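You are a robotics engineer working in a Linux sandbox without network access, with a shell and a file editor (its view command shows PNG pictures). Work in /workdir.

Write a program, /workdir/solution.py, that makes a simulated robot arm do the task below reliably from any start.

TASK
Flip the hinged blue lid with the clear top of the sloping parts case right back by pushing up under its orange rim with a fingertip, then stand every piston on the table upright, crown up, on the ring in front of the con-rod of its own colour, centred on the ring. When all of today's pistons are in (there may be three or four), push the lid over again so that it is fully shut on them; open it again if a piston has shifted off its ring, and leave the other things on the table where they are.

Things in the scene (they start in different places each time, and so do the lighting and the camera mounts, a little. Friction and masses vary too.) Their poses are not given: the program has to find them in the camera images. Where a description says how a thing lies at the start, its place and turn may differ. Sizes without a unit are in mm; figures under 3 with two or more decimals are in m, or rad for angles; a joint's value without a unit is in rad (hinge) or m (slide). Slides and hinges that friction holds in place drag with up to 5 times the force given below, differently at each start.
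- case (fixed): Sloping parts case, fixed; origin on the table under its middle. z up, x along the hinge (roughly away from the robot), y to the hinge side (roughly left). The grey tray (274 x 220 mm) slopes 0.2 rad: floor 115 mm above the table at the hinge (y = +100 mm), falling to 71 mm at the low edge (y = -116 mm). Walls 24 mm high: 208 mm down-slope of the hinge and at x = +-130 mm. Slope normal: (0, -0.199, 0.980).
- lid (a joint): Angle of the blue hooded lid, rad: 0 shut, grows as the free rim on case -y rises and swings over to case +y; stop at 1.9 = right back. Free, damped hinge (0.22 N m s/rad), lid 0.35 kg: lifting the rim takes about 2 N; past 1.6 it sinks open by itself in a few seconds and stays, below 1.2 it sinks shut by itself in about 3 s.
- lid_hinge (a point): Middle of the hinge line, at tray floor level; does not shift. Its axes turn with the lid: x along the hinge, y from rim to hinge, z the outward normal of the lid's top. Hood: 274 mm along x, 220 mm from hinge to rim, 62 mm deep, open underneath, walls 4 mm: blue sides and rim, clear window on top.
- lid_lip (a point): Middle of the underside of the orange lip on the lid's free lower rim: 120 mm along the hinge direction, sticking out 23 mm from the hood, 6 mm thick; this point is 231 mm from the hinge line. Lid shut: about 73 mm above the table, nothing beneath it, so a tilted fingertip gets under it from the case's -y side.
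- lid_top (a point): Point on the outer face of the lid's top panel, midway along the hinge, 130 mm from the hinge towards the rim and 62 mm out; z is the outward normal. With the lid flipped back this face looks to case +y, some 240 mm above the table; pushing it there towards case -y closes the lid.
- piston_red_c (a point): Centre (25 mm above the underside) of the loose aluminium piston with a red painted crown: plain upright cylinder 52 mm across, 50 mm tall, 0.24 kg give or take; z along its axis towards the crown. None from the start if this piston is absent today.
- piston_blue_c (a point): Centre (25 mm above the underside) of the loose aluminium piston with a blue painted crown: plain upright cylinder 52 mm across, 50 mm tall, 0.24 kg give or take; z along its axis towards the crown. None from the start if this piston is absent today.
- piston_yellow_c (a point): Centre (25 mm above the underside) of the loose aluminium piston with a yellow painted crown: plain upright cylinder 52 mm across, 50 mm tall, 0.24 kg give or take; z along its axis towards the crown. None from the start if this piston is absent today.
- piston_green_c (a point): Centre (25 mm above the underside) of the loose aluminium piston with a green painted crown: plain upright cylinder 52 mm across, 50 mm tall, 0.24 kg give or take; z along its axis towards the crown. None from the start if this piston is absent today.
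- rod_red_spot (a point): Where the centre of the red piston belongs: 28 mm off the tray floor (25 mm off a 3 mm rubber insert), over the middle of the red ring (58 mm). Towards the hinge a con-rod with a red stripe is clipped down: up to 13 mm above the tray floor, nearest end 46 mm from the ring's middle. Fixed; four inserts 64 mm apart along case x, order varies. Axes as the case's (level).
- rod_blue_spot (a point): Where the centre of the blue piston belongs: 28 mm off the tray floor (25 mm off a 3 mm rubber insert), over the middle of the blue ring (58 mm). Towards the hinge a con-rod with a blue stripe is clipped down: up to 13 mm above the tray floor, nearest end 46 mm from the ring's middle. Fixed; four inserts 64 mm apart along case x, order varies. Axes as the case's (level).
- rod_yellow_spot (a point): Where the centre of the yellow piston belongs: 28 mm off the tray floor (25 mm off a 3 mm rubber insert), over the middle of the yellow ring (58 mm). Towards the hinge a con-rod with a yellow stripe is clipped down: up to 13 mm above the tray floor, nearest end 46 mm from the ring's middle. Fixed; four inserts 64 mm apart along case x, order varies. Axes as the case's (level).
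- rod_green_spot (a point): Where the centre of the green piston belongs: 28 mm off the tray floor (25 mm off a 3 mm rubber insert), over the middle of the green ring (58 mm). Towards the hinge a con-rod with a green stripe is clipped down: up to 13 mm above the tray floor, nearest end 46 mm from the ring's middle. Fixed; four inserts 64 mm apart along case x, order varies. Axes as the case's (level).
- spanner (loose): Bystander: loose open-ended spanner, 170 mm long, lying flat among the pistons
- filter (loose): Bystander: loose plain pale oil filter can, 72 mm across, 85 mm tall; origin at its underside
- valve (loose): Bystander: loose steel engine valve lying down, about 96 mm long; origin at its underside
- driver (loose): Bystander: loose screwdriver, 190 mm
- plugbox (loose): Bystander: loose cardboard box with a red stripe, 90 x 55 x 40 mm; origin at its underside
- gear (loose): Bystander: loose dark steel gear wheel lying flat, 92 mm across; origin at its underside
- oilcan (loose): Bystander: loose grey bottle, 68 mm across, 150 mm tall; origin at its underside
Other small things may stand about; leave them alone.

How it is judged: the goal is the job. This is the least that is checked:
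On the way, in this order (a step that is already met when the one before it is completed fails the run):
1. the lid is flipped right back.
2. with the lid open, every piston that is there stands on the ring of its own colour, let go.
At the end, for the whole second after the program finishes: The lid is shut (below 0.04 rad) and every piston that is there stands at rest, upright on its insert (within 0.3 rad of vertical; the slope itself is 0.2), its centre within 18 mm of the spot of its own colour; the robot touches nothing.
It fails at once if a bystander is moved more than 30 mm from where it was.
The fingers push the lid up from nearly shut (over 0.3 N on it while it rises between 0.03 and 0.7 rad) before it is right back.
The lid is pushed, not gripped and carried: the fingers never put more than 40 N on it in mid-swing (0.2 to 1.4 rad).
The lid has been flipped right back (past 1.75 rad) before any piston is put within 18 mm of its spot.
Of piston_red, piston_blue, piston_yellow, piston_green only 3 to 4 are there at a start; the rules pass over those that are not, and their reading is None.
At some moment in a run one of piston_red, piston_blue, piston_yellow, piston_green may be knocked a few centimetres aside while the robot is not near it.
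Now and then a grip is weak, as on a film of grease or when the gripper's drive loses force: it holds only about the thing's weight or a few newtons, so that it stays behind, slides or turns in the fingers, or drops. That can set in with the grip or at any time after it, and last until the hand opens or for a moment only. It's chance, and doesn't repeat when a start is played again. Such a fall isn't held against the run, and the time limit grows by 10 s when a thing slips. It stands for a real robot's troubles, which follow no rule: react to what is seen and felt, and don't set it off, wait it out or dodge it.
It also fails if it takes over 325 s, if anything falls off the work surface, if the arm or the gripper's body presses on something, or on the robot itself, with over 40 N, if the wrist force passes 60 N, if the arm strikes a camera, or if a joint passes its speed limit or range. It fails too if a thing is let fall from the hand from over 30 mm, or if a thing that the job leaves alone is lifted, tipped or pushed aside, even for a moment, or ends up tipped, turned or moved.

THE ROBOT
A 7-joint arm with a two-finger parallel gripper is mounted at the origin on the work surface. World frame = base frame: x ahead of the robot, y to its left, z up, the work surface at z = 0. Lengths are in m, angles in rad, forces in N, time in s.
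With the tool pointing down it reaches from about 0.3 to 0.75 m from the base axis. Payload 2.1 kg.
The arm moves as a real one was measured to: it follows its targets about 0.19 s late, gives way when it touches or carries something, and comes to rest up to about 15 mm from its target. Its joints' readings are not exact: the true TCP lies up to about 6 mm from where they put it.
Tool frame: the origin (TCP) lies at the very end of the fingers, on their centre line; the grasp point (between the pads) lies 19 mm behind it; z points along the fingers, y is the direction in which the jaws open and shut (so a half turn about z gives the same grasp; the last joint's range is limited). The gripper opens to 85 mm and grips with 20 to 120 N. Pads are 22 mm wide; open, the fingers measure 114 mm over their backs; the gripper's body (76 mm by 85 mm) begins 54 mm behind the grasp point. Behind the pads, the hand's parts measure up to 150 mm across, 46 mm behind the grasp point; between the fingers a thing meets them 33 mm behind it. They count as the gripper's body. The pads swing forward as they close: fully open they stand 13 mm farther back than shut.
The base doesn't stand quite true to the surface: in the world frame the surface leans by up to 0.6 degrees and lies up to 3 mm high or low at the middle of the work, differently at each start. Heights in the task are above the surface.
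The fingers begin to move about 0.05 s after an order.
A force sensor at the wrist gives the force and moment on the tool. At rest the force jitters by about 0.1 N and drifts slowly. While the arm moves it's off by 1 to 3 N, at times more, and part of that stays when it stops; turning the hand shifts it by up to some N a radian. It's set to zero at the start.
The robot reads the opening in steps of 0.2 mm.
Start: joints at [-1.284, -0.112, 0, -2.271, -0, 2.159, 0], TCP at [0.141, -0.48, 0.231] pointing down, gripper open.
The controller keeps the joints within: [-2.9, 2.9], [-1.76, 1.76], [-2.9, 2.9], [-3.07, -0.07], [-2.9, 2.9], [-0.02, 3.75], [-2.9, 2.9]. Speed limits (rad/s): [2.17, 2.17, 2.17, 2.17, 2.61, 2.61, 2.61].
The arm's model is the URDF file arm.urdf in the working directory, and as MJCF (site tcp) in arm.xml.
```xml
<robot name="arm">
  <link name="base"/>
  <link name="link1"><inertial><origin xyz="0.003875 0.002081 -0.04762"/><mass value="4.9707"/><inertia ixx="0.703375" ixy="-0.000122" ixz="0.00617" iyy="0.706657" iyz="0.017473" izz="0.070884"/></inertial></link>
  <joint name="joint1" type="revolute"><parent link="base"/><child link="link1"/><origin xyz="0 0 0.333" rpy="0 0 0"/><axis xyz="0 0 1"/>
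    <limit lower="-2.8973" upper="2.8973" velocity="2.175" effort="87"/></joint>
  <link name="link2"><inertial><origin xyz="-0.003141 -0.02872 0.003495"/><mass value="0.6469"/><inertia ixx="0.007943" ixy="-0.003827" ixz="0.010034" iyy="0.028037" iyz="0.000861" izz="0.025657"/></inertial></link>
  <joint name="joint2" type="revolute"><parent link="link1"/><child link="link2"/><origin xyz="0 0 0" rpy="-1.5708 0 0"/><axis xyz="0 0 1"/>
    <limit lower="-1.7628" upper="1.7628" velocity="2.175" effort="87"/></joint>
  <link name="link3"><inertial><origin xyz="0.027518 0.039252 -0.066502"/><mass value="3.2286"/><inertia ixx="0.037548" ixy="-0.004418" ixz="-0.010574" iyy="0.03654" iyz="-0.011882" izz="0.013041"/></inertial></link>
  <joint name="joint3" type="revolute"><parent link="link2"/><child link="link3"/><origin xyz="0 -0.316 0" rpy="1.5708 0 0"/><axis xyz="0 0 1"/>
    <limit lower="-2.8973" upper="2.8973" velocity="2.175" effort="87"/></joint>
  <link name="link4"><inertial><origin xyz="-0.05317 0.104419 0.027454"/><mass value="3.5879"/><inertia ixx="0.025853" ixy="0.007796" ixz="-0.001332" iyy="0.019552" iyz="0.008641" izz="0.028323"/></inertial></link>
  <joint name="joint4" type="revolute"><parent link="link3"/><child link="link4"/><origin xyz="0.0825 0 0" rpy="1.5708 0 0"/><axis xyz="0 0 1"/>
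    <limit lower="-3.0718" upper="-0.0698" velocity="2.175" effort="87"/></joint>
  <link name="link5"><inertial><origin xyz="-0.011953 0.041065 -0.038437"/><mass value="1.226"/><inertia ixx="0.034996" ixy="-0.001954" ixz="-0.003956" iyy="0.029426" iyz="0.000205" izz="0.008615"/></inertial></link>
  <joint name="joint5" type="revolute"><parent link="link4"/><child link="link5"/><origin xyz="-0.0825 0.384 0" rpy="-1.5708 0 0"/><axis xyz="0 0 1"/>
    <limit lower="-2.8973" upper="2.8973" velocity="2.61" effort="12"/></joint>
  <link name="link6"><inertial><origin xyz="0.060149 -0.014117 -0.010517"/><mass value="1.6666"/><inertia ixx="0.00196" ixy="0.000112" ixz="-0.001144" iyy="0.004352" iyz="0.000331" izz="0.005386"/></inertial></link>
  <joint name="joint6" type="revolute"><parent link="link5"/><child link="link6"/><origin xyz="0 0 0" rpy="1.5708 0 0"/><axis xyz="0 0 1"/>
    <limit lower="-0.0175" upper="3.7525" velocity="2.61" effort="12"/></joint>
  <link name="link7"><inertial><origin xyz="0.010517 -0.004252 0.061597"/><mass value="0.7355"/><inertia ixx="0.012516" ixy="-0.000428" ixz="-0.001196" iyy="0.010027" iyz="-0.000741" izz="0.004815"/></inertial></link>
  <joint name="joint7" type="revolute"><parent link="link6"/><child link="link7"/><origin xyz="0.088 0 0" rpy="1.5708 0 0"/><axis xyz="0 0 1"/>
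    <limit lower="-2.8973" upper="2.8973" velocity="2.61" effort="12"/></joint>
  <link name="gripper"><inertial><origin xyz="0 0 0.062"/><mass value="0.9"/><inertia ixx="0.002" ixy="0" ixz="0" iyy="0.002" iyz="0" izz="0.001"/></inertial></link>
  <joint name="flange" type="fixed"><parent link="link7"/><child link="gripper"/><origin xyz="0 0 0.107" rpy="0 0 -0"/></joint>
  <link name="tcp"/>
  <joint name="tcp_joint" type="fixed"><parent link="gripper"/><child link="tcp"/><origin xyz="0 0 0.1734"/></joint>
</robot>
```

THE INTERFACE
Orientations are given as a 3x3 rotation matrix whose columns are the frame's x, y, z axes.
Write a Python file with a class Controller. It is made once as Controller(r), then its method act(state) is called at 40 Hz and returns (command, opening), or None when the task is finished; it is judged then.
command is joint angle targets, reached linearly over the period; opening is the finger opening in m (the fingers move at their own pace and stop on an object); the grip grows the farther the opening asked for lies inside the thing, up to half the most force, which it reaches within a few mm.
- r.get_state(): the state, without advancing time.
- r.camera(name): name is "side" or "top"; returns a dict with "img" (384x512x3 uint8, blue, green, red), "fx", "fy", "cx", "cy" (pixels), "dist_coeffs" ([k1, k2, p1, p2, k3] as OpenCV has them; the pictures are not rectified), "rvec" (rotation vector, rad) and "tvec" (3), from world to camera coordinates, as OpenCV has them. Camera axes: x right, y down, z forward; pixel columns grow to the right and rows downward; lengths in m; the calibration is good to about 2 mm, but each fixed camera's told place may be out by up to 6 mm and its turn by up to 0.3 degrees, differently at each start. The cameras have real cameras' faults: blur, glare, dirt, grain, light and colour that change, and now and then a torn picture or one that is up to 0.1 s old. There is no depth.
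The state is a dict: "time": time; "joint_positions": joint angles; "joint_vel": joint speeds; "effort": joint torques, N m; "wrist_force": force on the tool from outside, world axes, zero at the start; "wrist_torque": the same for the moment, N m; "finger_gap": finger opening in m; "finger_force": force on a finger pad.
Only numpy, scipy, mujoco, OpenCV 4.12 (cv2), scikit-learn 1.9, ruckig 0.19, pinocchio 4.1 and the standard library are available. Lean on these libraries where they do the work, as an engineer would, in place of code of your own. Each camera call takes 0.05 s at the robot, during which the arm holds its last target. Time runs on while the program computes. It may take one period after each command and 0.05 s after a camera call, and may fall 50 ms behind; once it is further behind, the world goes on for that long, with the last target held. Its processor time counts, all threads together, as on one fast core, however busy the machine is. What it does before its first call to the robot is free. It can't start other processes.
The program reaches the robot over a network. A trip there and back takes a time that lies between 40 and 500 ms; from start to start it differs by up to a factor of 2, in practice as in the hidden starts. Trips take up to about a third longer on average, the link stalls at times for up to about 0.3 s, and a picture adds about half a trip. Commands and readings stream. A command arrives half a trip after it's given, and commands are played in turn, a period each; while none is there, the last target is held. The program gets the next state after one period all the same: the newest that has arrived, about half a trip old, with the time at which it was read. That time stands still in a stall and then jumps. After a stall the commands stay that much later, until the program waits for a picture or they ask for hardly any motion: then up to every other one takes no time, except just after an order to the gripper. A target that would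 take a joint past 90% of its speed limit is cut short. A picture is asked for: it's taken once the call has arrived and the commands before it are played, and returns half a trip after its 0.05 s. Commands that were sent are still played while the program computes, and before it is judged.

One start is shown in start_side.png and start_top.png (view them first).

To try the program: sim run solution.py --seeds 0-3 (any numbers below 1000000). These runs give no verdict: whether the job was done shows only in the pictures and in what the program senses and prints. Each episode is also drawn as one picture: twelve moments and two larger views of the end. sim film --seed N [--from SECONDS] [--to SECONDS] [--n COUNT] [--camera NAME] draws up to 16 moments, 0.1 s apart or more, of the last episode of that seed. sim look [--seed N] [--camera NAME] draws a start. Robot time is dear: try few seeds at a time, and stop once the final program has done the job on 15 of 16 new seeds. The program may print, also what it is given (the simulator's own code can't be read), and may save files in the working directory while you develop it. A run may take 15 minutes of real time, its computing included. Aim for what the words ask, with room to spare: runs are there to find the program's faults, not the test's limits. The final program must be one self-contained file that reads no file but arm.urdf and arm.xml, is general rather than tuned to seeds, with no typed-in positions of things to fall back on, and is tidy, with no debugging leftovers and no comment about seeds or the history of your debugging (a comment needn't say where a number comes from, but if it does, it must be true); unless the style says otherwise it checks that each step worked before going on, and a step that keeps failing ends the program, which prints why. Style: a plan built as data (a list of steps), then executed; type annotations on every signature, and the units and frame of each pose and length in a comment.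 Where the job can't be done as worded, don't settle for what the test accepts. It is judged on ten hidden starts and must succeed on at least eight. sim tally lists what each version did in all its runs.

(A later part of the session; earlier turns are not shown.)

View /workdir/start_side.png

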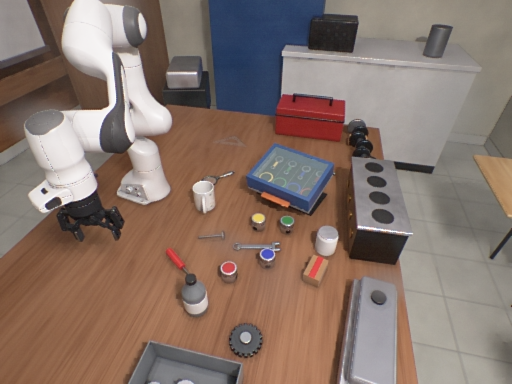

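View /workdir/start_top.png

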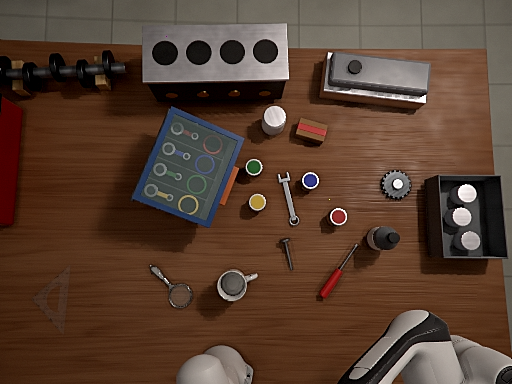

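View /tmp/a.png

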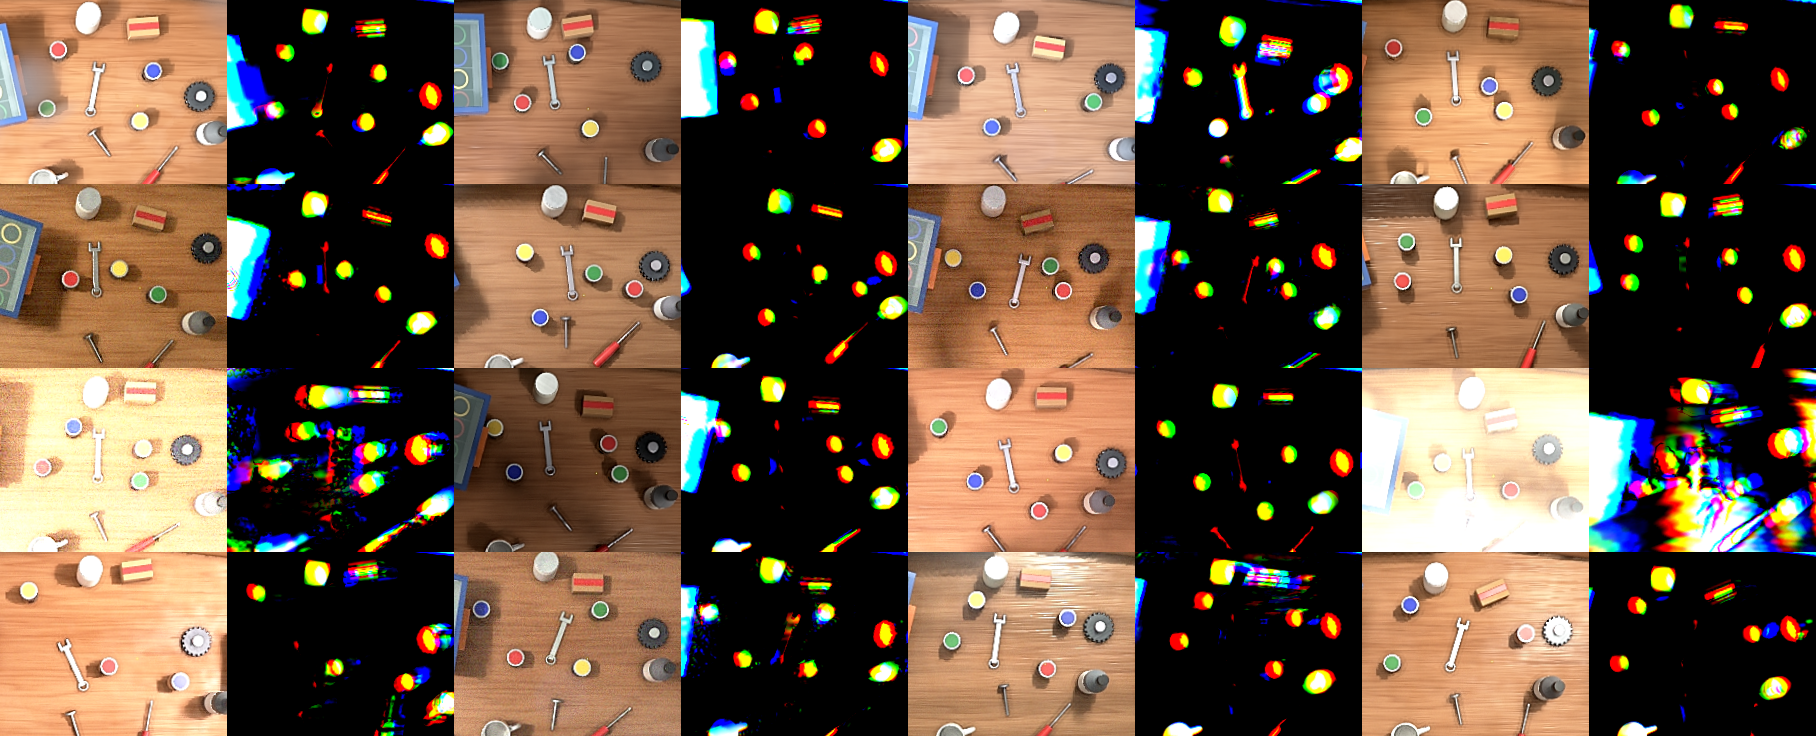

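```bash
cd /workdir; cat > solution.py <<'E'
"""Open the parts case, stand each piston on the ring of its colour, and shut the case.

Lengths are in m, angles in rad, forces in N and times in s, unless a comment says otherwise.
Frames:
  world  the robot's base: x ahead, y left, z up.
  case   on the table under the case: x along the hinge, y towards it, z up. A case pose is
         (x, y, yaw) in the world frame.
  lid    on the middle of the hinge: x along it, y from rim to hinge, z out of the lid's top.
  tray   the lid frame with the lid shut, so z = 0 is the tray floor.
  tool   at the TCP: z along the fingers, y the direction in which the jaws move.
"""
from __future__ import annotations

import itertools
from collections import Counter
from dataclasses import dataclass
from functools import partial
from typing import Any, Callable, Generator, Iterator

import cv2
import mujoco
import numpy as np
import ruckig
from scipy.interpolate import CubicSpline
from scipy.optimize import least_squares, linear_sum_assignment, minimize
from scipy.spatial.transform import Rotation

Array = np.ndarray
Pose = tuple[Array, Array]  # TCP position (m) and tool axes (3x3), world frame
Motion = Iterator[None]  # yields once per control period

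PERIOD = 0.025  # s
UP = np.array([0.0, 0.0, 1.0])

# The case.
SLOPE = 0.2  # rad
HINGE = np.array([0.0, 0.100, 0.115])  # m, case frame
HOOD_LOW = np.array([-0.137, -0.220, 0.0])  # m, lid frame: opposite corners of the hood
HOOD_HIGH = np.array([0.137, 0.0, 0.062])
WINDOW_INSET = 0.016  # m, width of the blue frame round the window
LID_STOP = 1.9  # rad
RINGS = np.array([[x, -0.144, 0.003] for x in (-0.096, -0.032, 0.032, 0.096)])  # m, tray frame
RING_RADIUS = 0.0265  # m, to the middle of the painted line
STRIPE_OFFSET = 0.080  # m up the slope from a ring's middle to its con-rod's stripe

# The pistons.
PISTON_RADIUS = 0.026  # m
PISTON_HEIGHT = 0.050  # m
COLOURS = ("red", "blue", "yellow", "green")
HUES = np.array([[-0.45, -0.55, 1.0], [1.0, -0.35, -0.65], [-1.0, 0.45, 0.55], [-0.35, 1.0, -0.65]],
                dtype=np.float32)  # each colour's direction away from grey, in (B, G, R)
HUES /= np.linalg.norm(HUES, axis=1, keepdims=True)

# The hand, as boxes in the tool frame: half size along x, half size along y, lowest z, highest z (m).
OPEN_HAND = np.array([[0.013, 0.057, -0.045, -0.006], [0.020, 0.075, -0.110, -0.045],
                      [0.040, 0.045, -0.200, -0.073]])
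SHUT_HAND = np.array([[0.013, 0.015, -0.035, 0.0], [0.020, 0.040, -0.055, -0.035],
                      [0.020, 0.066, -0.110, -0.055], [0.040, 0.045, -0.200, -0.073]])
PAD_HALF_WIDTH = 0.011  # m
JAWS_OPEN, JAWS_RELEASE, JAWS_GRIP, JAWS_SHUT = 0.085, 0.072, 0.040, 0.0  # m

# The job.
PARK = np.array([0.24, -0.20, 0.28])  # m, world frame: TCP with the arm out of both cameras' way
TRAVEL_HEIGHT = 0.19  # m, world z of the TCP: a held piston clears the tallest bystander
GRIP_DEPTH = 0.028  # m from a piston's crown down to the TCP
CENTRED = 0.005  # m off the ring's middle: a piston further off than this is set again
SEATED = 0.011  # m off the ring's middle: a piston further off than this has left its ring
MAX_TRIES = 5  # for each step of the plan


class StepFailed(Exception):
    """A step did not work; the message says why."""


# ---------------------------------------------------------------------------------------- geometry

def turn(axis: str, angle: float) -> Array:
    """Rotation matrix for `angle` (rad) about the named axis."""
    return cv2.Rodrigues(angle * np.eye(3)["xyz".index(axis)])[0]


def tool_axes(yaw: float, pitch: float = np.pi / 2) -> Array:
    """Tool axes (world frame) with the fingers heading `yaw` and `pitch` below level (rad)."""
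    return turn("z", yaw) @ turn("y", pitch - np.pi / 2) @ np.diag([1.0, -1.0, -1.0])


@dataclass(frozen=True)
class Frame:
    """A frame given in the world frame: its origin (m) and its axes as columns."""
    origin: Array
    axes: Array

    def to_world(self, points: Array) -> Array:
        return np.asarray(points) @ self.axes.T + self.origin

    def to_local(self, points: Array) -> Array:
        return (np.asarray(points) - self.origin) @ self.axes


def lid_frame(case: Array, angle: float = 0.0) -> Frame:
    """The lid frame for a case pose and a lid angle (rad); at angle 0 it is the tray frame."""
    heading = turn("z", case[2])
    return Frame(heading @ HINGE + [case[0], case[1], 0.0], heading @ turn("x", SLOPE - angle))


def grid(*axes: Array) -> Array:
    """All combinations of the given coordinates, shaped (len(axes[0]), ..., len(axes))."""
    return np.stack(np.meshgrid(*axes, indexing="ij"), axis=-1)


def circle(radius: float, count: int) -> Array:
    """`count` points (m) on a circle about the origin in the xy plane."""
    angle = np.arange(count) * 2 * np.pi / count
    return radius * np.stack([np.cos(angle), np.sin(angle), np.zeros(count)], axis=1)


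# ------------------------------------------------------------------------------------------ vision

class View:
    """One camera's picture, the median of a few shots, with its calibration."""

    def __init__(self, shots: list[dict[str, Any]], correction: Array) -> None:
        """`correction`: the camera's shift (m) and turn (rotation vector, rad), world frame."""
        self.lens = shots[0]
        self.image = np.median([shot["img"] for shot in shots], axis=0).astype(np.float32)
        told = cv2.Rodrigues(np.asarray(self.lens["rvec"], dtype=float))[0].T
        self.frame = Frame(correction[:3] - told @ np.ravel(self.lens["tvec"]),
                           cv2.Rodrigues(correction[3:])[0] @ told)
        self.blueness = cv2.GaussianBlur(self.image @ np.float32([1.0, -0.5, -0.5]), (0, 0), 1.0)

    def pixels(self, points: Array) -> Array:
        """Pixel (column, row) of world points (m), for an array of any shape."""
        local = self.frame.to_local(points).astype(np.float32)
        x, y = local[..., 0] / local[..., 2], local[..., 1] / local[..., 2]
        k1, k2, p1, p2, k3 = map(float, self.lens["dist_coeffs"])
        r2 = x * x + y * y
        radial = 1 + r2 * (k1 + r2 * (k2 + r2 * k3))
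        column = (x * radial + 2 * p1 * x * y + p2 * (r2 + 2 * x * x)) * self.lens["fx"]
        row = (y * radial + 2 * p2 * x * y + p1 * (r2 + 2 * y * y)) * self.lens["fy"]
        return np.stack([column + self.lens["cx"], row + self.lens["cy"]], axis=-1)

    def sample(self, image: Array, points: Array) -> Array:
        """Values of `image` where a two-dimensional array of world points (m) is seen."""
        return lookup(image, self.pixels(points))

    def not_table(self) -> Array:
        """For each pixel, 0 where it has the bare table's colour and 1 where it has not."""
        blue, green, red = cv2.split(cv2.GaussianBlur(self.image, (0, 0), 1.0))
        saturation = np.clip((red - blue) / (red + 15), 0, 1)
        hue = np.clip((green - blue) / np.maximum(red - blue, 1), 0, 1)
        paler = (0.75 - saturation / np.maximum(surroundings(saturation), 0.2)) / 0.25
        other_hue = np.abs(hue - surroundings(hue)) / 0.06 - 1
        return np.clip(np.maximum(paler, other_hue), 0, 1)


def lookup(image: Array, pixels: Array) -> Array:
    """Bilinear values of `image` at a two-dimensional array of pixels."""
    return cv2.remap(image, pixels.astype(np.float32), None, cv2.INTER_LINEAR,
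                     borderMode=cv2.BORDER_REPLICATE)


def surroundings(channel: Array) -> Array:
    """Median over about 100 pixels square of a channel that runs from 0 to 1."""
    small = cv2.medianBlur((channel[::4, ::4] * 255).astype(np.uint8), 25)
    return cv2.resize(small, channel.shape[::-1]).astype(np.float32) / 255


def climb(score: Callable[[Array], float], case: Array) -> Array:
    """The case pose near `case` at which `score` peaks."""
    scale = np.array([0.004, 0.004, 0.02])  # m, m, rad
    options = {"initial_simplex": np.vstack([np.zeros(3), np.eye(3)]), "xatol": 0.03, "fatol": 1.0}
    best = minimize(lambda step: -score(case + step * scale), np.zeros(3), method="Nelder-Mead",
                    options=options)
    return case + best.x * scale


def lid_outline(eye: Array) -> tuple[Array, Array, Array]:
    """Edges of the blue hood seen from `eye` (m, lid frame): its silhouette and the window.

    Returns their starts, their ends and a point on the blue side of each (m, lid frame).
    """
    bounds = np.array([HOOD_LOW, HOOD_HIGH])
    facing = np.array([eye < HOOD_LOW, eye > HOOD_HIGH])
    edges = []
    for along, i, j in itertools.product(range(3), range(2), range(2)):
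        first, second = (along + 1) % 3, (along + 2) % 3
        if facing[i, first] != facing[j, second]:
            ends = bounds.copy()
            ends[:, first], ends[:, second] = bounds[i, first], bounds[j, second]
            edges.append([*ends, bounds.mean(axis=0)])
    middle = np.append(bounds.mean(axis=0)[:2], HOOD_HIGH[2])
    half = HOOD_HIGH - middle - [WINDOW_INSET, WINDOW_INSET, 0.0]
    corners = middle + half * np.array([[1, 1, 0], [-1, 1, 0], [-1, -1, 0], [1, -1, 0]])
    for start, end in zip(corners, np.roll(corners, 1, axis=0)):
        edges.append([start, end, start + end - middle])
    return tuple(np.array(edges).transpose(1, 0, 2))


def lid_match(views: list[View], case: Array, angle: float = 0.0) -> float:
    """How well the hood's edges lie on blue edges in the pictures; about 3 for a clear view."""
    lid = lid_frame(case, angle)
    total = 0.0
    for view in views:
        start, end, blue_side = map(lid.to_world, lid_outline(lid.to_local(view.frame.origin)))
        share = np.linspace(0.06, 0.94, 16)[None, :, None]
        pixels = view.pixels(start[:, None] + share * (end - start)[:, None])
        normal = (pixels[:, -1] - pixels[:, 0])[:, ::-1] * [1, -1]
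        length = np.linalg.norm(normal, axis=1)
        side = np.sign(np.sum(normal * (view.pixels(blue_side) - pixels[:, 8]), axis=1))
        inward = (normal * (side / (length + 1e-6))[:, None])[:, None]
        step = lookup(view.blueness, pixels + inward) - lookup(view.blueness, pixels - inward)
        total += np.average((step / np.sqrt(np.abs(step) + 10)).mean(axis=1), weights=length)
    return float(total)


def search_case(views: list[View]) -> Array:
    """Rough pose of the shut case: where in the arm's reach its blue frame stands out most."""
    middle, half = (HOOD_HIGH + HOOD_LOW) / 2, (HOOD_HIGH - HOOD_LOW) / 2
    rim = grid([-1, 1], np.linspace(-0.8, 0.8, 6)).reshape(-1, 2)
    outward = np.vstack([rim * [1, 0], rim[:, ::-1] * [0, 1]])
    border = np.vstack([rim, rim[:, ::-1]]) * half[:2] + middle[:2]
    places = grid(np.arange(0.3, 0.8, 0.012), np.arange(-0.2, 0.55, 0.012), [0.0]).reshape(-1, 1, 3)
    candidates = []
    for yaw in np.arange(-0.8, 0.81, 0.08):
        lid = lid_frame(np.array([0.0, 0.0, yaw]))
        frame, window, outside = (
            places + lid.to_world(np.insert(border + shift * outward, 2, HOOD_HIGH[2], axis=1))
            for shift in (-0.006, -0.04, 0.06))  # m out from the hood's edge
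        score = np.zeros(len(places))
        for view in views:
            on, within, without = (view.sample(view.blueness, at) for at in (frame, window, outside))
            score += np.tanh((on - np.maximum(within, without)) / 30).mean(axis=1)
        candidates.append((score.max(), *places[score.argmax(), 0, :2], yaw))
    return np.array(max(candidates)[1:])


def fit_case(views: list[View], rough: Array) -> Array:
    """Pose of the shut case within some 15 mm of `rough`, from the hood's edges."""
    shifts = grid(np.arange(-3, 4) * 0.004, np.arange(-3, 4) * 0.005, [0.0]).reshape(-1, 3)
    match = partial(lid_match, views)
    return climb(match, max(rough + shifts, key=match))


def find_lid_angle(views: list[View], case: Array) -> float:
    """The lid's angle (rad)."""
    match = partial(lid_match, views, case)
    rough = max(np.arange(0.0, LID_STOP + 0.01, 0.02), key=match)
    return float(max(rough + np.arange(-0.02, 0.021, 0.005), key=match))


def ring_contrast(view: View, case: Array) -> Array:
    """Colour (B, G, R) of points round each ring less that of the dark insert inside it."""
    tray = lid_frame(case)
    line, inside = (view.sample(view.image, tray.to_world(RINGS[:, None] + circle(radius, 24)))
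                    for radius in (RING_RADIUS, 0.016))
    return line - inside


def find_rings(views: list[View], case: Array) -> dict[str, Array]:
    """The middle of each colour's ring (m, world frame), with the lid open and the tray empty."""
    def match(pose: Array) -> float:
        contrast = np.array([ring_contrast(view, pose).max(axis=2) for view in views])
        return float(np.mean(contrast / np.sqrt(np.abs(contrast) + 10)))

    pose = climb(match, case)
    if np.linalg.norm(pose[:2] - case[:2]) > 0.012 or match(pose) < 1.0:
        raise StepFailed("the rings cannot be made out")
    stripes = RINGS[:, None] + grid([0.0], [STRIPE_OFFSET - 0.006, STRIPE_OFFSET], [0.008]).reshape(-1, 3)
    tray = lid_frame(pose)
    likeness = np.zeros((4, 4))
    for view in views:
        paint = ring_contrast(view, pose).mean(axis=1)
        paint += 0.3 * view.sample(view.image, tray.to_world(stripes)).mean(axis=1)
        chroma = paint - paint.mean(axis=1, keepdims=True)
        likeness += chroma @ HUES.T / (np.linalg.norm(chroma, axis=1, keepdims=True) + 15)
    places, colours = linear_sum_assignment(likeness, maximize=True)
    return {COLOURS[colour]: tray.to_world(RINGS[place]) for place, colour in zip(places, colours)}


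CELL = 0.002  # m, spacing of the grids on which crowns are looked for
CROWN_SEEN = 18.0  # least score that counts as a crown


@dataclass(frozen=True)
class Crown:
    """Sightings of one painted crown: its middle (m, world frame) and its score, per camera."""
    points: Array
    scores: Array

    @property
    def point(self) -> Array:
        """The best estimate of its middle (m, world frame); the first camera sees it better."""
        weights = self.scores ** 2 * np.array([3.0, 1.0])[:len(self.scores)]
        return np.average(self.points, axis=0, weights=weights)


def crown_scores(view: View, plane: Array) -> Array:
    """Per point of `plane` (m, world frame) and colour: is a painted disc in a metal rim there?"""
    flat = cv2.GaussianBlur(view.sample(view.image, plane), (0, 0), 0.6)
    paint, metal = flat @ HUES.T, flat.min(axis=2)
    smooth_paint = cv2.GaussianBlur(paint, (0, 0), 1.3)

    def at(image: Array, offset: Array) -> Array:
        shift = np.array([[1, 0, offset[0] / CELL], [0, 1, offset[1] / CELL]])
        return cv2.warpAffine(image, shift, metal.shape[::-1], borderMode=cv2.BORDER_REPLICATE)

    def all_round(values: Iterator[Array]) -> Array:
        total, squares = 0.0, 0.0
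        for value in values:
            total, squares = total + value / len(ways), squares + value * value / len(ways)
        return np.maximum(total - np.sqrt(np.maximum(squares - total * total, 0)), 0)

    ways = circle(1.0, 12)
    disc, rim, beyond = 0.014, 0.0233, 0.030  # m from the crown's middle
    painted = all_round(np.minimum(at(smooth_paint, disc * way), smooth_paint)
                        - np.maximum(at(paint, rim * way), 0) for way in ways)
    rimmed = all_round(at(metal, rim * way) - np.maximum(at(metal, disc * way), at(metal, beyond * way))
                       for way in ways)
    own_colour = smooth_paint == smooth_paint.max(axis=2, keepdims=True)
    return np.sqrt(painted * (rimmed[..., None] + 3)) * own_colour


def find_crowns(views: list[View], plane: Array) -> dict[str, Crown]:
    """The best crown of each colour on `plane`, a grid of world points (m) CELL apart."""
    scores = np.array([crown_scores(view, plane) for view in views])
    slack = 5  # cells by which a camera may disagree with the common estimate
    crowns = {}
    for index, colour in enumerate(COLOURS):
        maps = np.ascontiguousarray(scores[..., index])
        both = sum(cv2.dilate(one, np.ones((2 * slack + 1,) * 2)) for one in maps)
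        if both.max() < CROWN_SEEN:
            continue
        near = tuple(slice(max(i - slack - 3, 0), i + slack + 4)
                     for i in np.unravel_index(both.argmax(), both.shape))
        peaks = np.array([one[near].max() for one in maps])
        points = [np.average(plane[near].reshape(-1, 3), axis=0,
                             weights=np.maximum(one[near] - 0.5 * peak, 1e-9).ravel())
                  for one, peak in zip(maps, peaks)]
        crowns[colour] = Crown(np.array(points), peaks)
    return crowns


def table_plane() -> Array:
    """Where the crown of a piston on the table within the arm's reach can be (m, world frame)."""
    return grid(np.arange(0.27, 0.78, CELL), np.arange(-0.56, 0.26, CELL), [PISTON_HEIGHT])[:, :, 0]


def tray_plane(case: Array) -> Array:
    """Where the crown of a piston in the tray can be (m, world frame)."""
    local = grid(np.arange(-0.15, 0.15, CELL), np.arange(-0.23, 0.0, CELL), [RINGS[0, 2] + PISTON_HEIGHT])
    return lid_frame(case).to_world(local[:, :, 0])


def align_cameras(views: list[View], landmarks: Array) -> Array:
    """The likeliest small shift (m) and turn (rad) of each camera that makes the two agree.

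    `landmarks` holds, for each point of known height, where each camera puts it (m, world frame).
    """
    spread = np.array([0.003] * 3 + [0.0025] * 3)  # m, rad: how far off a told camera pose tends to be

    def misfit(scaled: Array) -> Array:
        seen = []
        for view, points, fix in zip(views, landmarks.transpose(1, 0, 2), scaled.reshape(2, 6) * spread):
            eye = view.frame.origin + fix[:3]
            rays = Rotation.from_rotvec(fix[3:]).apply(points - view.frame.origin)
            seen.append(eye + rays * (points[:, 2:] - eye[2]) / rays[:, 2:])
        return np.concatenate([(seen[0] - seen[1])[:, :2].ravel() / 0.0015, scaled])

    return least_squares(misfit, np.zeros(12), loss="soft_l1", f_scale=2.0).x.reshape(2, 6) * spread


def piston_cloud(crowns: list[Array], axis: Array) -> Array:
    """Points (m, world frame) that fill the pistons with these crowns and this axis."""
    body = grid(*[np.arange(-0.024, 0.025, 0.006)] * 2, [0.0]).reshape(-1, 3)
    body = body[np.linalg.norm(body, axis=1) <= PISTON_RADIUS]
    return np.array([crown + body - depth * axis for crown in crowns
                     for depth in (0.0, 0.01, 0.02)]).reshape(-1, 3)


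def clutter_cloud(views: list[View], centre: Array) -> Array:
    """Points (m, world frame) above the table round `centre` that neither camera sees past."""
    span = np.arange(-0.15, 0.151, 0.006)
    cells = grid(centre[0] + span, centre[1] + span, np.arange(0.03, 0.151, 0.01)).reshape(len(span), -1, 3)
    return cells[np.min([view.sample(view.not_table(), cells) for view in views], axis=0) > 0.5]


def crowding(pose: Pose, hand: Array, cloud: Array) -> float:
    """A cost that grows steeply as the hand at `pose` nears the cloud's points (m, world frame)."""
    local = Frame(*pose).to_local(cloud)[:, None]
    beyond = np.stack([np.abs(local[..., 0]) - hand[:, 0], np.abs(local[..., 1]) - hand[:, 1],
                       np.maximum(hand[:, 2] - local[..., 2], local[..., 2] - hand[:, 3])])
    distance = np.linalg.norm(np.maximum(beyond, 0), axis=0).min(axis=1)
    return float(np.sum(np.exp(-distance / 0.008)))


# ------------------------------------------------------------------------------------------ motion

class Arm:
    """Cartesian moves for a soft arm whose joints stick."""

    STICTION = 0.013  # rad by which a target must lead a joint before it moves
    JOINT_SPEED = 1.1  # rad/s
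    LAG = 0.45  # s from an order until its effect is read

    def __init__(self) -> None:
        self.model = mujoco.MjModel.from_xml_path("arm.xml")
        self.data = mujoco.MjData(self.model)
        self.state: dict[str, Any] = {}
        self.goal = np.zeros(7)  # rad, where the joints should be
        self.trim = np.zeros(7)  # rad, added to the goal against sag
        self.lead = np.zeros(7)  # rad, added to the goal against stiction
        self.last = np.zeros(7)  # rad, goal plus trim at the last order
        self.opening = JAWS_OPEN  # m

    def sense(self, state: dict[str, Any]) -> None:
        if not self.state:
            self.goal = np.array(state["joint_positions"])
            self.last = self.goal.copy()
        self.state = state

    def order(self) -> tuple[Array, float]:
        """Joint targets (rad) and finger opening (m) for this period."""
        target = self.goal + self.trim
        self.lead = np.clip(self.lead + 6 * (target - self.last), -self.STICTION, self.STICTION)
        self.last = target
        return target + self.lead, self.opening

    def forward(self, joints: Array) -> Pose:
        self.data.qpos[:] = joints
        mujoco.mj_kinematics(self.model, self.data)
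        return self.data.site("tcp").xpos.copy(), self.data.site("tcp").xmat.reshape(3, 3).copy()

    @property
    def pose(self) -> Pose:
        """The TCP's pose by the joint readings."""
        return self.forward(self.state["joint_positions"])

    @property
    def force(self) -> Array:
        """Force on the tool (N, world axes)."""
        return np.array(self.state["wrist_force"])

    def inverse(self, pose: Pose, joints: Array, untwist: float) -> Array:
        """Joints (rad) for `pose` near `joints`, undoing the share `untwist` of the upper arm's twist."""
        joints, jacobian = joints.copy(), np.zeros((6, 7))
        free = -untwist * joints * np.eye(7)[2]
        for attempt in range(20):
            point, axes = self.forward(joints)
            error = np.concatenate([pose[0] - point, Rotation.from_matrix(pose[1] @ axes.T).as_rotvec()])
            if attempt and np.linalg.norm(error) < 1e-5:
                break
            mujoco.mj_comPos(self.model, self.data)
            mujoco.mj_jacSite(self.model, self.data, jacobian[:3], jacobian[3:], self.data.site("tcp").id)
            damped = jacobian @ jacobian.T + 1e-4 * np.eye(6)
            joints += free + jacobian.T @ np.linalg.solve(damped, error - jacobian @ free)
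            free = np.zeros(7)
        low, high = self.model.jnt_range.T
        if np.linalg.norm(error) > 1e-3 or np.any(joints < low + 0.06) or np.any(joints > high - 0.06):
            raise StepFailed(f"the arm cannot reach {np.round(pose[0], 3)}")
        return joints

    def plan(self, poses: list[Pose]) -> tuple[Array, float]:
        """Joints (rad) along `poses`, from the present goal, and the length of the TCP's way (m)."""
        joints, length = [self.goal], 0.0
        for before, pose in zip(poses, poses[1:]):
            stride = float(np.linalg.norm(pose[0] - before[0]))
            joints.append(self.inverse(pose, joints[-1], min(4 * stride, 0.2)))
            length += stride
        return np.array(joints), length

    def follow(self, poses: list[Pose], speed: float,
               stop: Callable[[], bool] | None = None) -> Generator[None, None, bool]:
        """Move through evenly spaced `poses` at up to `speed` (m/s); True if `stop` cut it short."""
        joints, length = self.plan(poses)
        spline = CubicSpline(np.linspace(0, 1, len(joints)), joints)
        sweep = np.abs(np.diff(joints, axis=0)).max() * (len(joints) - 1)
        rate = 1 / max(length / speed, sweep / self.JOINT_SPEED, 0.1)
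        request, timing = ruckig.InputParameter(1), ruckig.Trajectory(1)
        request.current_position, request.target_position = [0.0], [1.0]
        request.max_velocity, request.max_acceleration, request.max_jerk = [rate], [3 * rate], [20 * rate]
        ruckig.Ruckig(1).calculate(request, timing)
        ticks = int(np.ceil(timing.duration / PERIOD))
        for tick in range(1, ticks + int(self.LAG / PERIOD)):
            self.goal = spline(timing.at_time(min(tick * PERIOD, timing.duration))[0][0])
            yield
            if stop and stop():
                return True
        return False

    def move(self, pose: Pose, speed: float,
             stop: Callable[[], bool] | None = None) -> Generator[None, None, bool]:
        """Move in a straight line to `pose` at up to `speed` (m/s); True if `stop` cut it short."""
        point, axes = self.forward(self.goal)
        rotation = Rotation.from_matrix(pose[1] @ axes.T).as_rotvec()
        count = 4 + int(np.linalg.norm(pose[0] - point) / 0.02 + np.linalg.norm(rotation) / 0.15)
        poses = [(point + share * (pose[0] - point), cv2.Rodrigues(share * rotation)[0] @ axes)
                 for share in np.linspace(0, 1, count)]
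        return (yield from self.follow(poses, speed, stop))

    def shift(self, offset: Array, speed: float,
              stop: Callable[[], bool] | None = None) -> Generator[None, None, bool]:
        """Move by `offset` (m, world axes) without turning the hand."""
        point, axes = self.forward(self.goal)
        return (yield from self.move((point + offset, axes), speed, stop))

    def travel(self, pose: Pose, speed: float = 0.4,
               stop: Callable[[], bool] | None = None) -> Generator[None, None, bool]:
        """A long move through free space; the trim does not hold at its far end."""
        self.goal, self.trim = self.goal + self.trim, np.zeros(7)
        return (yield from self.move(pose, speed, stop))

    def wait(self, duration: float) -> Motion:
        """Hold still for `duration` (s) by the robot's own clock."""
        end = self.state["time"] + duration
        while self.state["time"] < end:
            yield

    def rest(self) -> Motion:
        """Wait until the joints have stopped."""
        end = self.state["time"] + 1.5
        while np.abs(self.state["joint_vel"]).max() > 0.012 and self.state["time"] < end:
            yield

    def settle(self, tolerance: float = 0.0015) -> Motion:
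        """Trim the targets until the TCP reads within `tolerance` (m) of its goal."""
        for _ in range(4):
            yield from self.rest()
            error = self.goal - self.state["joint_positions"]
            miss = np.linalg.norm(self.pose[0] - self.forward(self.goal)[0])
            if miss < tolerance and np.abs(error).max() < 0.012:
                return
            self.trim = np.clip(self.trim + 0.8 * error, -0.04, 0.04)
            yield from self.wait(self.LAG + 0.1)

    def relax(self) -> Motion:
        """Take where the arm is as its goal, so that it no longer presses on anything."""
        self.goal = np.array(self.state["joint_positions"])
        yield from self.wait(self.LAG)

    def bump(self, limit: float) -> Callable[[], bool]:
        """A test for the force having changed by more than `limit` (N) from what it is now."""
        before = self.force
        return lambda: bool(np.linalg.norm(self.force - before) > limit)

    def jaws(self, opening: float) -> Motion:
        """Order an opening (m) and wait for the fingers to stop."""
        self.opening = opening
        yield from self.wait(self.LAG)
        for _ in range(15):
            gap = self.state["finger_gap"]
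            yield from self.wait(0.12)
            if abs(self.state["finger_gap"] - gap) < 0.0005:
                return

    def holding(self) -> bool:
        """Whether the fingers are stopped by something as wide as a piston."""
        return bool(abs(self.state["finger_gap"] - 2 * PISTON_RADIUS) < 0.006)


def lift_pose(case: Array, along: float, angle: float) -> Pose:
    """Pose with a shut fingertip under the lip, `along` (m, lid x), the lid at `angle` (rad)."""
    share = angle / LID_STOP
    axes = tool_axes(case[2] + np.pi / 2, 0.78 + 0.35 * share)
    upper_edge = [along, -0.231 + 0.018 * min(2 * share, 1.0), -0.013 * max(1 - 1.2 * share, 0.0)]  # m, lid frame
    return lid_frame(case, angle).to_world(upper_edge) - PAD_HALF_WIDTH * axes[:, 0], axes


def push_pose(case: Array, angle: float) -> Pose:
    """Pose with a shut fingertip on the lid's top near the robot's corner, the lid at `angle` (rad)."""
    spot = np.array([-0.105, -0.188, HOOD_HIGH[2]])  # m, lid frame
    distance = np.linalg.norm(lid_frame(case, LID_STOP).to_world(spot)[:2])
    lean = np.clip(4.5 * (distance - 0.56), 0.0, 1.0)  # rad: fingers point outwards to reach far
    axes = tool_axes(case[2] + np.pi / 2) @ turn("x", -lean)
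    return lid_frame(case, angle).to_world(spot) + PAD_HALF_WIDTH * axes[:, 0], axes


class HandEye:
    """Kalman filter for what to add to a point the cameras give so that the TCP gets there.

    The state is that offset (m, world xy) over the table and over the tray. It is learnt from
    where pistons end up.
    """

    def __init__(self) -> None:
        self.mean = np.zeros(4)
        self.covariance = np.kron(0.005 ** 2 * np.ones((2, 2)) + 0.002 ** 2 * np.eye(2), np.eye(2))

    def offset(self, in_tray: bool) -> Array:
        """The offset (m, world frame) at the tray or at the table."""
        return np.append(self.mean[2:] if in_tray else self.mean[:2], 0.0)

    def learn(self, from_tray: bool, grip_axes: Array, place_axes: Array, miss: Array) -> None:
        """Update from a piston that ended up `miss` (m, world frame) from where it was aimed.

        The jaws centre a piston along the tool's y; along its x the gripping error is carried over.
        """
        model = np.hstack([np.zeros((2, 2)), -np.eye(2)])
        model[:, slice(2, 4) if from_tray else slice(0, 2)] += np.outer(place_axes[:2, 0], grip_axes[:2, 0])
        spread = model @ self.covariance @ model.T + 0.0015 ** 2 * np.eye(2)
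        if miss[:2] @ np.linalg.solve(spread, miss[:2]) < 12:  # anything larger was a slip or a knock
            gain = self.covariance @ model.T @ np.linalg.inv(spread)
            self.mean += gain @ miss[:2]
            self.covariance -= gain @ model @ self.covariance
        self.covariance += 0.001 ** 2 * np.eye(4)


# ----------------------------------------------------------------------------------------- the job

@dataclass(frozen=True)
class Piston:
    """Where a piston was last seen standing."""
    crown: Array  # m, world frame
    in_tray: bool


class Scene:
    """What the cameras have shown."""

    def __init__(self, robot: Any) -> None:
        self.robot = robot
        self.corrections = {"top": np.zeros(6), "side": np.zeros(6)}  # m and rad, world frame
        self.views: list[View] = []
        self.case: Array | None = None  # case pose
        self.lid_angle = 0.0  # rad
        self.rings: dict[str, Array] = {}  # m, world frame
        self.pistons: dict[str, Piston | None] = {}  # None: seen earlier, but not now

    def view(self, camera: str, shots: int = 3) -> View:
        return View([self.robot.camera(camera) for _ in range(shots)], self.corrections[camera])

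    def survey(self) -> None:
        """Find the shut case, and correct the cameras so that they agree on it and the pistons."""
        self.corrections = {camera: np.zeros(6) for camera in self.corrections}
        views = [self.view(camera, 5) for camera in self.corrections]
        rough = fit_case(views, search_case(views))
        if lid_match(views, rough) < 1.0:
            raise StepFailed("the case cannot be made out")
        crowns = find_crowns(views, table_plane())
        if len(crowns) < 3:
            raise StepFailed(f"only {len(crowns)} pistons can be made out")
        landmarks = [crown.points for crown in crowns.values() if crown.scores.min() > CROWN_SEEN / 2]
        cases = [fit_case([view], rough) for view in views]
        if all(lid_match([view], case) > 0.8 for view, case in zip(views, cases)):
            for x in (-0.07, 0.07):  # m, lid frame
                landmarks.append([lid_frame(case).to_world([x, -0.11, HOOD_HIGH[2]]) for case in cases])
        if landmarks:
            self.corrections = dict(zip(self.corrections, align_cameras(views, np.array(landmarks))))
        self.case = fit_case([self.view(camera) for camera in self.corrections], rough)

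    def look(self) -> None:
        """Bring the lid's angle and the pistons up to date; the arm must be out of the way."""
        self.views = [self.view(camera) for camera in self.corrections]
        self.lid_angle = find_lid_angle(self.views, self.case)
        seen = {colour: Piston(crown.point, False)
                for colour, crown in find_crowns(self.views, table_plane()).items()}
        if self.rings:
            seen |= {colour: Piston(crown.point, True)
                     for colour, crown in find_crowns(self.views, tray_plane(self.case)).items()}
        for colour, piston in self.pistons.items():
            hidden_by_lid = piston is not None and piston.in_tray and not self.lid_open()
            if colour not in seen and hidden_by_lid:
                print(f"the {colour} piston cannot be seen through the lid")
            seen.setdefault(colour, piston if hidden_by_lid else None)
        self.pistons = seen

    def lid_open(self) -> bool:
        return self.lid_angle > 1.78

    def lid_shut(self) -> bool:
        return self.lid_angle < 0.03

    def off_ring(self, colour: str) -> Array:
        """From the middle of a piston's ring to its axis (m, world frame), along the tray floor."""
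        normal = lid_frame(self.case).axes[:, 2]
        return self.pistons[colour].crown - PISTON_HEIGHT * normal - self.rings[colour]

    def on_ring(self, colour: str, tolerance: float) -> bool:
        """Whether that piston stands within `tolerance` (m) of its ring's middle."""
        piston = self.pistons[colour]
        return bool(piston and piston.in_tray and np.linalg.norm(self.off_ring(colour)) < tolerance)

    def others(self, colour: str, in_tray: bool) -> list[Array]:
        """Crowns (m, world frame) of the other pistons in the tray, or on the table."""
        return [piston.crown for other, piston in self.pistons.items()
                if other != colour and piston and piston.in_tray == in_tray]

    def ring_free(self, colour: str) -> bool:
        """Whether there is room to lower that piston onto its ring."""
        crown = self.rings[colour] + PISTON_HEIGHT * lid_frame(self.case).axes[:, 2]
        return all(np.linalg.norm(other - crown) > 2 * PISTON_RADIUS + 0.003
                   for other in self.others(colour, True))


@dataclass(frozen=True)
class Step:
    """One step of the plan. It is run, and run again, for as long as `done` says it is not."""
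    name: str
    run: Callable[[], Motion]
    done: Callable[[], bool]
    ready: Callable[[], bool] = lambda: True


class Controller:
    """Works through the plan, looking at the scene again after every step."""

    def __init__(self, robot: Any) -> None:
        self.arm, self.scene, self.hand_eye = Arm(), Scene(robot), HandEye()
        self.tries: Counter[str] = Counter()
        self.settings: Counter[str] = Counter()  # how often each piston was set on its ring
        scene = self.scene
        self.plan = [
            Step("find the case", self.find_case, lambda: scene.case is not None),
            Step("open the lid", self.open_lid,
                 lambda: scene.lid_open() or all(map(self.piston_done, COLOURS))),
            Step("find the rings", self.find_rings, lambda: bool(scene.rings)),
            *(Step(f"stand the {colour} piston", partial(self.stand_piston, colour),
                   partial(self.piston_done, colour), partial(self.piston_ready, colour))
              for colour in COLOURS),
            Step("shut the lid", self.shut_lid, scene.lid_shut,
                 lambda: all(map(self.piston_done, COLOURS))),
        ]
        self.program = self.execute()

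    def act(self, state: dict[str, Any]) -> tuple[Array, float] | None:
        self.arm.sense(state)
        try:
            next(self.program)
        except StopIteration:
            return None
        return self.arm.order()

    def execute(self) -> Motion:
        """Run the first step that is ready and not done, until there is none."""
        reason = "its check failed"
        while pending := [step for step in self.plan if not step.done()]:
            step = next((step for step in pending if step.ready()), pending[0])
            if self.tries[step.name] == MAX_TRIES:
                print(f"giving up: cannot {step.name}: {reason}")
                return
            self.tries[step.name] += 1
            print(f"{self.arm.state['time']:5.1f} s: {step.name}")
            try:
                reason = "its check failed"
                yield from step.run()
            except StepFailed as failure:
                reason = str(failure)
                print(f"failed: {reason}")
                if self.scene.case is not None:
                    yield from self.step_back()
        print(f"done: {len(self.scene.pistons)} pistons stand on their rings and the lid is shut")

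    # Checks.

    def piston_done(self, colour: str) -> bool:
        """Whether that piston is absent today or on its ring; one re-setting may centre it better."""
        if colour not in self.scene.pistons:
            return True
        fussy = self.scene.lid_open() and self.settings[colour] < 2
        return self.scene.on_ring(colour, CENTRED if fussy else SEATED)

    def piston_ready(self, colour: str) -> bool:
        """Whether it is that piston's turn.

        Strays in the tray go first. Then come the inner rings, which leave room on both sides
        while the hand-eye offset is still being learnt.
        """
        def urgency(name: str) -> tuple[bool, bool, bool, bool]:
            piston = self.scene.pistons[name]
            inner = abs(lid_frame(self.scene.case).to_local(self.scene.rings[name])[0]) < 0.064
            return piston is not None, self.scene.ring_free(name), bool(piston and piston.in_tray), inner

        return colour == max((name for name in COLOURS if not self.piston_done(name)), key=urgency)

    # Steps. Each ends with a fresh look at the scene.

    def find_case(self) -> Motion:
        yield from self.arm.wait(0.1)
        self.scene.survey()
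        self.scene.look()

    def find_rings(self) -> Motion:
        yield from self.arm.wait(0.1)
        self.scene.rings = find_rings(self.scene.views, self.scene.case)

    def open_lid(self) -> Motion:
        """Slide a fingertip under the lip and push it up and over, until the lid sinks back."""
        arm, scene = self.arm, self.scene
        if 0.15 < scene.lid_angle:
            yield from arm.wait(2.0)
            raise StepFailed("the lid is not at rest")
        case = scene.case + self.hand_eye.offset(True)
        outward = turn("z", case[2]) @ [0.0, -1.0, 0.0]
        along = self.choose_lip_spot()
        under, axes = lift_pose(case, along, 0.0)
        before = under + 0.016 * outward
        above = before - 0.06 * axes[:, 2]
        arm.opening = JAWS_SHUT
        yield from arm.travel((np.append(above[:2], TRAVEL_HEIGHT + 0.04), axes))
        yield from arm.move((above, axes), 0.2)
        yield from arm.settle(0.002)
        if (yield from arm.move((before, axes), 0.06, arm.bump(6.0))):
            yield from arm.move((above, axes), 0.1)
            raise StepFailed("the fingers met something on the way to the lip")
        yield from arm.settle(0.002)
        yield from arm.move((under, axes), 0.04, arm.bump(6.0))
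        arc = [arm.forward(arm.goal)] + [lift_pose(case, along, angle) for angle in np.linspace(0.05, 1.76, 35)]
        jammed = yield from arm.follow(arc, 0.10, arm.bump(18.0))
        yield from arm.relax()
        yield from arm.shift(0.05 * outward - 0.03 * arm.pose[1][:, 2], 0.15)
        if jammed:
            raise StepFailed("the lid does not give way")
        yield from self.step_back()

    def stand_piston(self, colour: str) -> Motion:
        """Take a piston from where it stands, set it on its ring, and learn from where it ends up."""
        arm, scene = self.arm, self.scene
        piston = scene.pistons[colour]
        if piston is None:
            raise StepFailed(f"the {colour} piston is not to be seen standing anywhere")
        if not scene.ring_free(colour):
            raise StepFailed(f"another piston stands on the {colour} ring")
        tray = lid_frame(scene.case)
        grip = self.choose_grip(colour)
        place = (scene.rings[colour] + (PISTON_HEIGHT - GRIP_DEPTH) * tray.axes[:, 2]
                 + self.hand_eye.offset(True), tray.axes @ tool_axes(0.0))
        yield from self.pick(colour, grip)
        try:
            yield from self.set_down(place)
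        except StepFailed:
            if arm.holding():
                yield from self.set_down(grip)
            raise
        released_at = arm.pose[0]
        yield from self.step_back()
        self.settings[colour] += 1
        if scene.on_ring(colour, 0.025):
            slip = tray.axes[:, :2] @ tray.axes[:, :2].T @ (released_at - place[0])
            self.hand_eye.learn(piston.in_tray, grip[1], place[1], scene.off_ring(colour) - slip)
            print(f"set {1000 * np.linalg.norm(scene.off_ring(colour)):.1f} mm off the ring's middle")

    def shut_lid(self) -> Motion:
        """Push the lid's top from behind until it is well past its balance, and let it sink shut."""
        arm, scene = self.arm, self.scene
        if not scene.lid_open():
            yield from arm.wait(2.0)
            scene.look()
            if not (scene.lid_shut() or scene.lid_open()):
                raise StepFailed(f"the lid stays {scene.lid_angle:.2f} rad open")
            return
        case = scene.case + self.hand_eye.offset(True)
        touch, axes = push_pose(case, LID_STOP)
        behind = touch + 0.025 * axes[:, 0]
        clear = behind - 0.10 * axes[:, 2]
        arm.opening = JAWS_SHUT
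        yield from arm.travel((clear - 0.22 * axes[:, 0] + 0.02 * UP, axes))
        yield from arm.move((clear, axes), 0.25)
        yield from arm.settle(0.004)
        if (yield from arm.move((behind, axes), 0.1, arm.bump(8.0))):
            yield from arm.move((clear, axes), 0.1)
            raise StepFailed("the fingers met something on the way behind the lid")
        yield from arm.move((touch, axes), 0.08)
        arc = [push_pose(case, angle) for angle in np.linspace(LID_STOP, 1.0, 19)]
        jammed = yield from arm.follow(arc, 0.10, arm.bump(18.0))
        yield from arm.shift(0.02 * axes[:, 0] - 0.09 * axes[:, 2], 0.15)
        if jammed:
            raise StepFailed("the lid does not give way")
        yield from self.step_back()

    # Parts of steps.

    def step_back(self) -> Motion:
        """Lift the hand clear, take the arm out of the cameras' way, and look."""
        arm = self.arm
        point, axes = arm.forward(arm.goal)
        clear_height = TRAVEL_HEIGHT + 0.01
        if point[2] < clear_height - 0.02:
            yield from arm.shift(axes[:, 2] * (clear_height - point[2]) / axes[2, 2], 0.15)
        yield from arm.travel((PARK, tool_axes(0.0)))
        arm.opening = JAWS_OPEN
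        yield from arm.rest()
        self.scene.look()

    def choose_lip_spot(self) -> float:
        """The place along the lip (m, lid x) where the hand has most room."""
        scene = self.scene
        tray = lid_frame(scene.case)
        cloud = clutter_cloud(scene.views, lift_pose(scene.case, 0.0, 0.0)[0])
        in_front = (cloud - tray.origin) @ turn("z", scene.case[2])[:, 1] < -0.28  # m from the hinge
        cloud = np.vstack([cloud[in_front], piston_cloud(scene.others("", False), UP)])

        def cost(along: float) -> float:
            point, axes = lift_pose(scene.case, along, 0.0)
            return crowding((point - 0.016 * tray.axes[:, 1], axes), SHUT_HAND, cloud) + 20 * abs(along)

        return min(np.linspace(-0.05, 0.05, 11), key=cost)

    def choose_grip(self, colour: str) -> Pose:
        """The grip on a standing piston that keeps the hand furthest from other things."""
        scene = self.scene
        piston = scene.pistons[colour]
        base = lid_frame(scene.case).axes if piston.in_tray else turn("z", scene.case[2])
        cloud = piston_cloud(scene.others(colour, piston.in_tray), base[:, 2])
        if not piston.in_tray:
            clutter = clutter_cloud(scene.views, piston.crown)
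            itself = np.linalg.norm((clutter - piston.crown)[:, :2], axis=1) < PISTON_RADIUS + 0.012
            cloud = np.vstack([cloud, clutter[~itself]])
        point = piston.crown - GRIP_DEPTH * base[:, 2]
        middle = (np.arctan2(point[1], point[0]) - scene.case[2]) / 2  # rad, keeps the last joint in range
        turns = np.arange(-30, 31) * np.pi / 36
        turns = turns[np.abs(turns - middle) <= (0.8 if piston.in_tray else np.pi / 2)]
        best = min(turns, key=lambda angle: crowding((point, base @ tool_axes(angle)), OPEN_HAND, cloud)
                   + 0.5 * abs(angle))
        return point + self.hand_eye.offset(piston.in_tray), base @ tool_axes(best)

    def has_moved(self, colour: str) -> bool:
        """Whether the side camera, which sees under the hand, finds a piston in a new place."""
        piston = self.scene.pistons[colour]
        span = np.arange(-0.1, 0.1, CELL)
        plane = (tray_plane(self.scene.case) if piston.in_tray
                 else piston.crown + grid(span, span, [0.0])[:, :, 0])
        crown = find_crowns([self.scene.view("side", 1)], plane).get(colour)
        return crown is not None and bool(np.linalg.norm(crown.point - piston.crown) > 0.009)

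    def pick(self, colour: str, grip: Pose) -> Motion:
        """Come down on a piston along its axis and close the fingers on it."""
        arm = self.arm
        point, axes = grip
        arm.opening = JAWS_OPEN
        yield from arm.travel(hover(grip))
        yield from arm.move((point - 0.05 * axes[:, 2], axes), 0.2, arm.bump(12.0))
        yield from arm.settle()
        if self.has_moved(colour):
            raise StepFailed(f"the {colour} piston has moved")
        if (yield from arm.move(grip, 0.06, arm.bump(5.0))):
            raise StepFailed(f"the fingers met something on the way down to the {colour} piston")
        yield from arm.settle()
        yield from arm.jaws(JAWS_GRIP)
        if not arm.holding():
            gap = arm.state["finger_gap"]
            yield from arm.jaws(JAWS_OPEN)
            raise StepFailed(f"the fingers closed to {1000 * gap:.0f} mm, not on the {colour} piston")

    def set_down(self, place: Pose) -> Motion:
        """Carry the held piston to `place`, lower it until it stands, and let go."""
        arm = self.arm
        point, axes = place
        down = axes[:, 2]

        def lost() -> bool:
            return not arm.holding()

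        start = arm.forward(arm.goal)
        if np.linalg.norm(start[0] - point) < 0.015:
            yield from arm.shift(-0.012 * down, 0.05, lost)
        else:
            if not (yield from arm.move(hover(start), 0.15, lost)):
                yield from arm.travel(hover(place), 0.25, lost)
            if not lost():
                yield from arm.move((point - 0.07 * down, axes), 0.1, lost)
            yield from arm.settle()
        bump = arm.bump(4.0)
        if not lost() and not (yield from arm.move((point - 0.012 * down, axes), 0.05, bump)):
            yield from arm.settle()
            if not lost():
                yield from arm.move((point + 0.025 * down, axes), 0.015, bump)
        if lost():
            yield from arm.jaws(JAWS_RELEASE)
            raise StepFailed("the piston slipped out of the fingers")
        height = float((point - arm.pose[0]) @ down)
        if not bump() or height > 0.032:
            raise StepFailed(f"the piston found no footing, {1000 * height:.0f} mm above its place")
        yield from arm.relax()
        yield from arm.jaws(JAWS_RELEASE)


def hover(pose: Pose) -> Pose:
    """`pose` drawn back along the fingers to the travel height."""
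    point, axes = pose
    return point + axes[:, 2] * (TRAVEL_HEIGHT - point[2]) / axes[2, 2], axes
E
cat > dev/offline.py <<'E'
import sys,pickle,time;sys.path.insert(0,'/workdir')
from solution import *
np.set_printoptions(suppress=True,linewidth=200)
class R:
    def __init__(s,d):s.d=d;s.n=0
    def camera(s,c):s.n+=1;return s.d[c][s.n%len(s.d[c])]
if __name__=='__main__':
  o=[]
  for i in range(16):
    c=Controller(R(pickle.load(open(f'dev/data/s{i}.pkl','rb'))));s=c.scene;t=time.process_time();s.survey();t1=time.process_time();s.look();t2=time.process_time()
    cr=find_crowns(s.views,table_plane())
    print(i,s.case.round(3),[round(lid_match([v],s.case),1) for v in s.views],[((fit_case([v],s.case)-s.case)*1e3).round(1) for v in s.views],round(s.lid_angle,3),round(t1-t,1),round(t2-t1,1))
    print('    ',{k:(v.scores.round().tolist(),((v.points[0]-v.points[1])[:2]*1e3).round().tolist()) for k,v in cr.items()})
    v=s.views[0];im=cv2.resize(v.image,None,fx=1.5,fy=1.5).astype('u1')
    def draw(pose,H):
        for h in H[:2]:
            P=Frame(*pose).to_world([[a*h[0],b*h[1],h[3]] for a,b in((1,1),(1,-1),(-1,-1),(-1,1))]);cv2.polylines(im,[(v.pixels(P)*1.5).astype('i4')],True,(255,0,255))
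    for k in s.pistons: draw(c.choose_grip(k),OPEN_HAND)
    draw(lift_pose(s.case,c.choose_lip_spot(),0),SHUT_HAND)
    o.append(im[130:400,250:690])
  cv2.imwrite('/tmp/a.png',np.vstack([np.hstack(o[4*j:4*j+4]) for j in range(4)]))
E
python dev/offline.py
```

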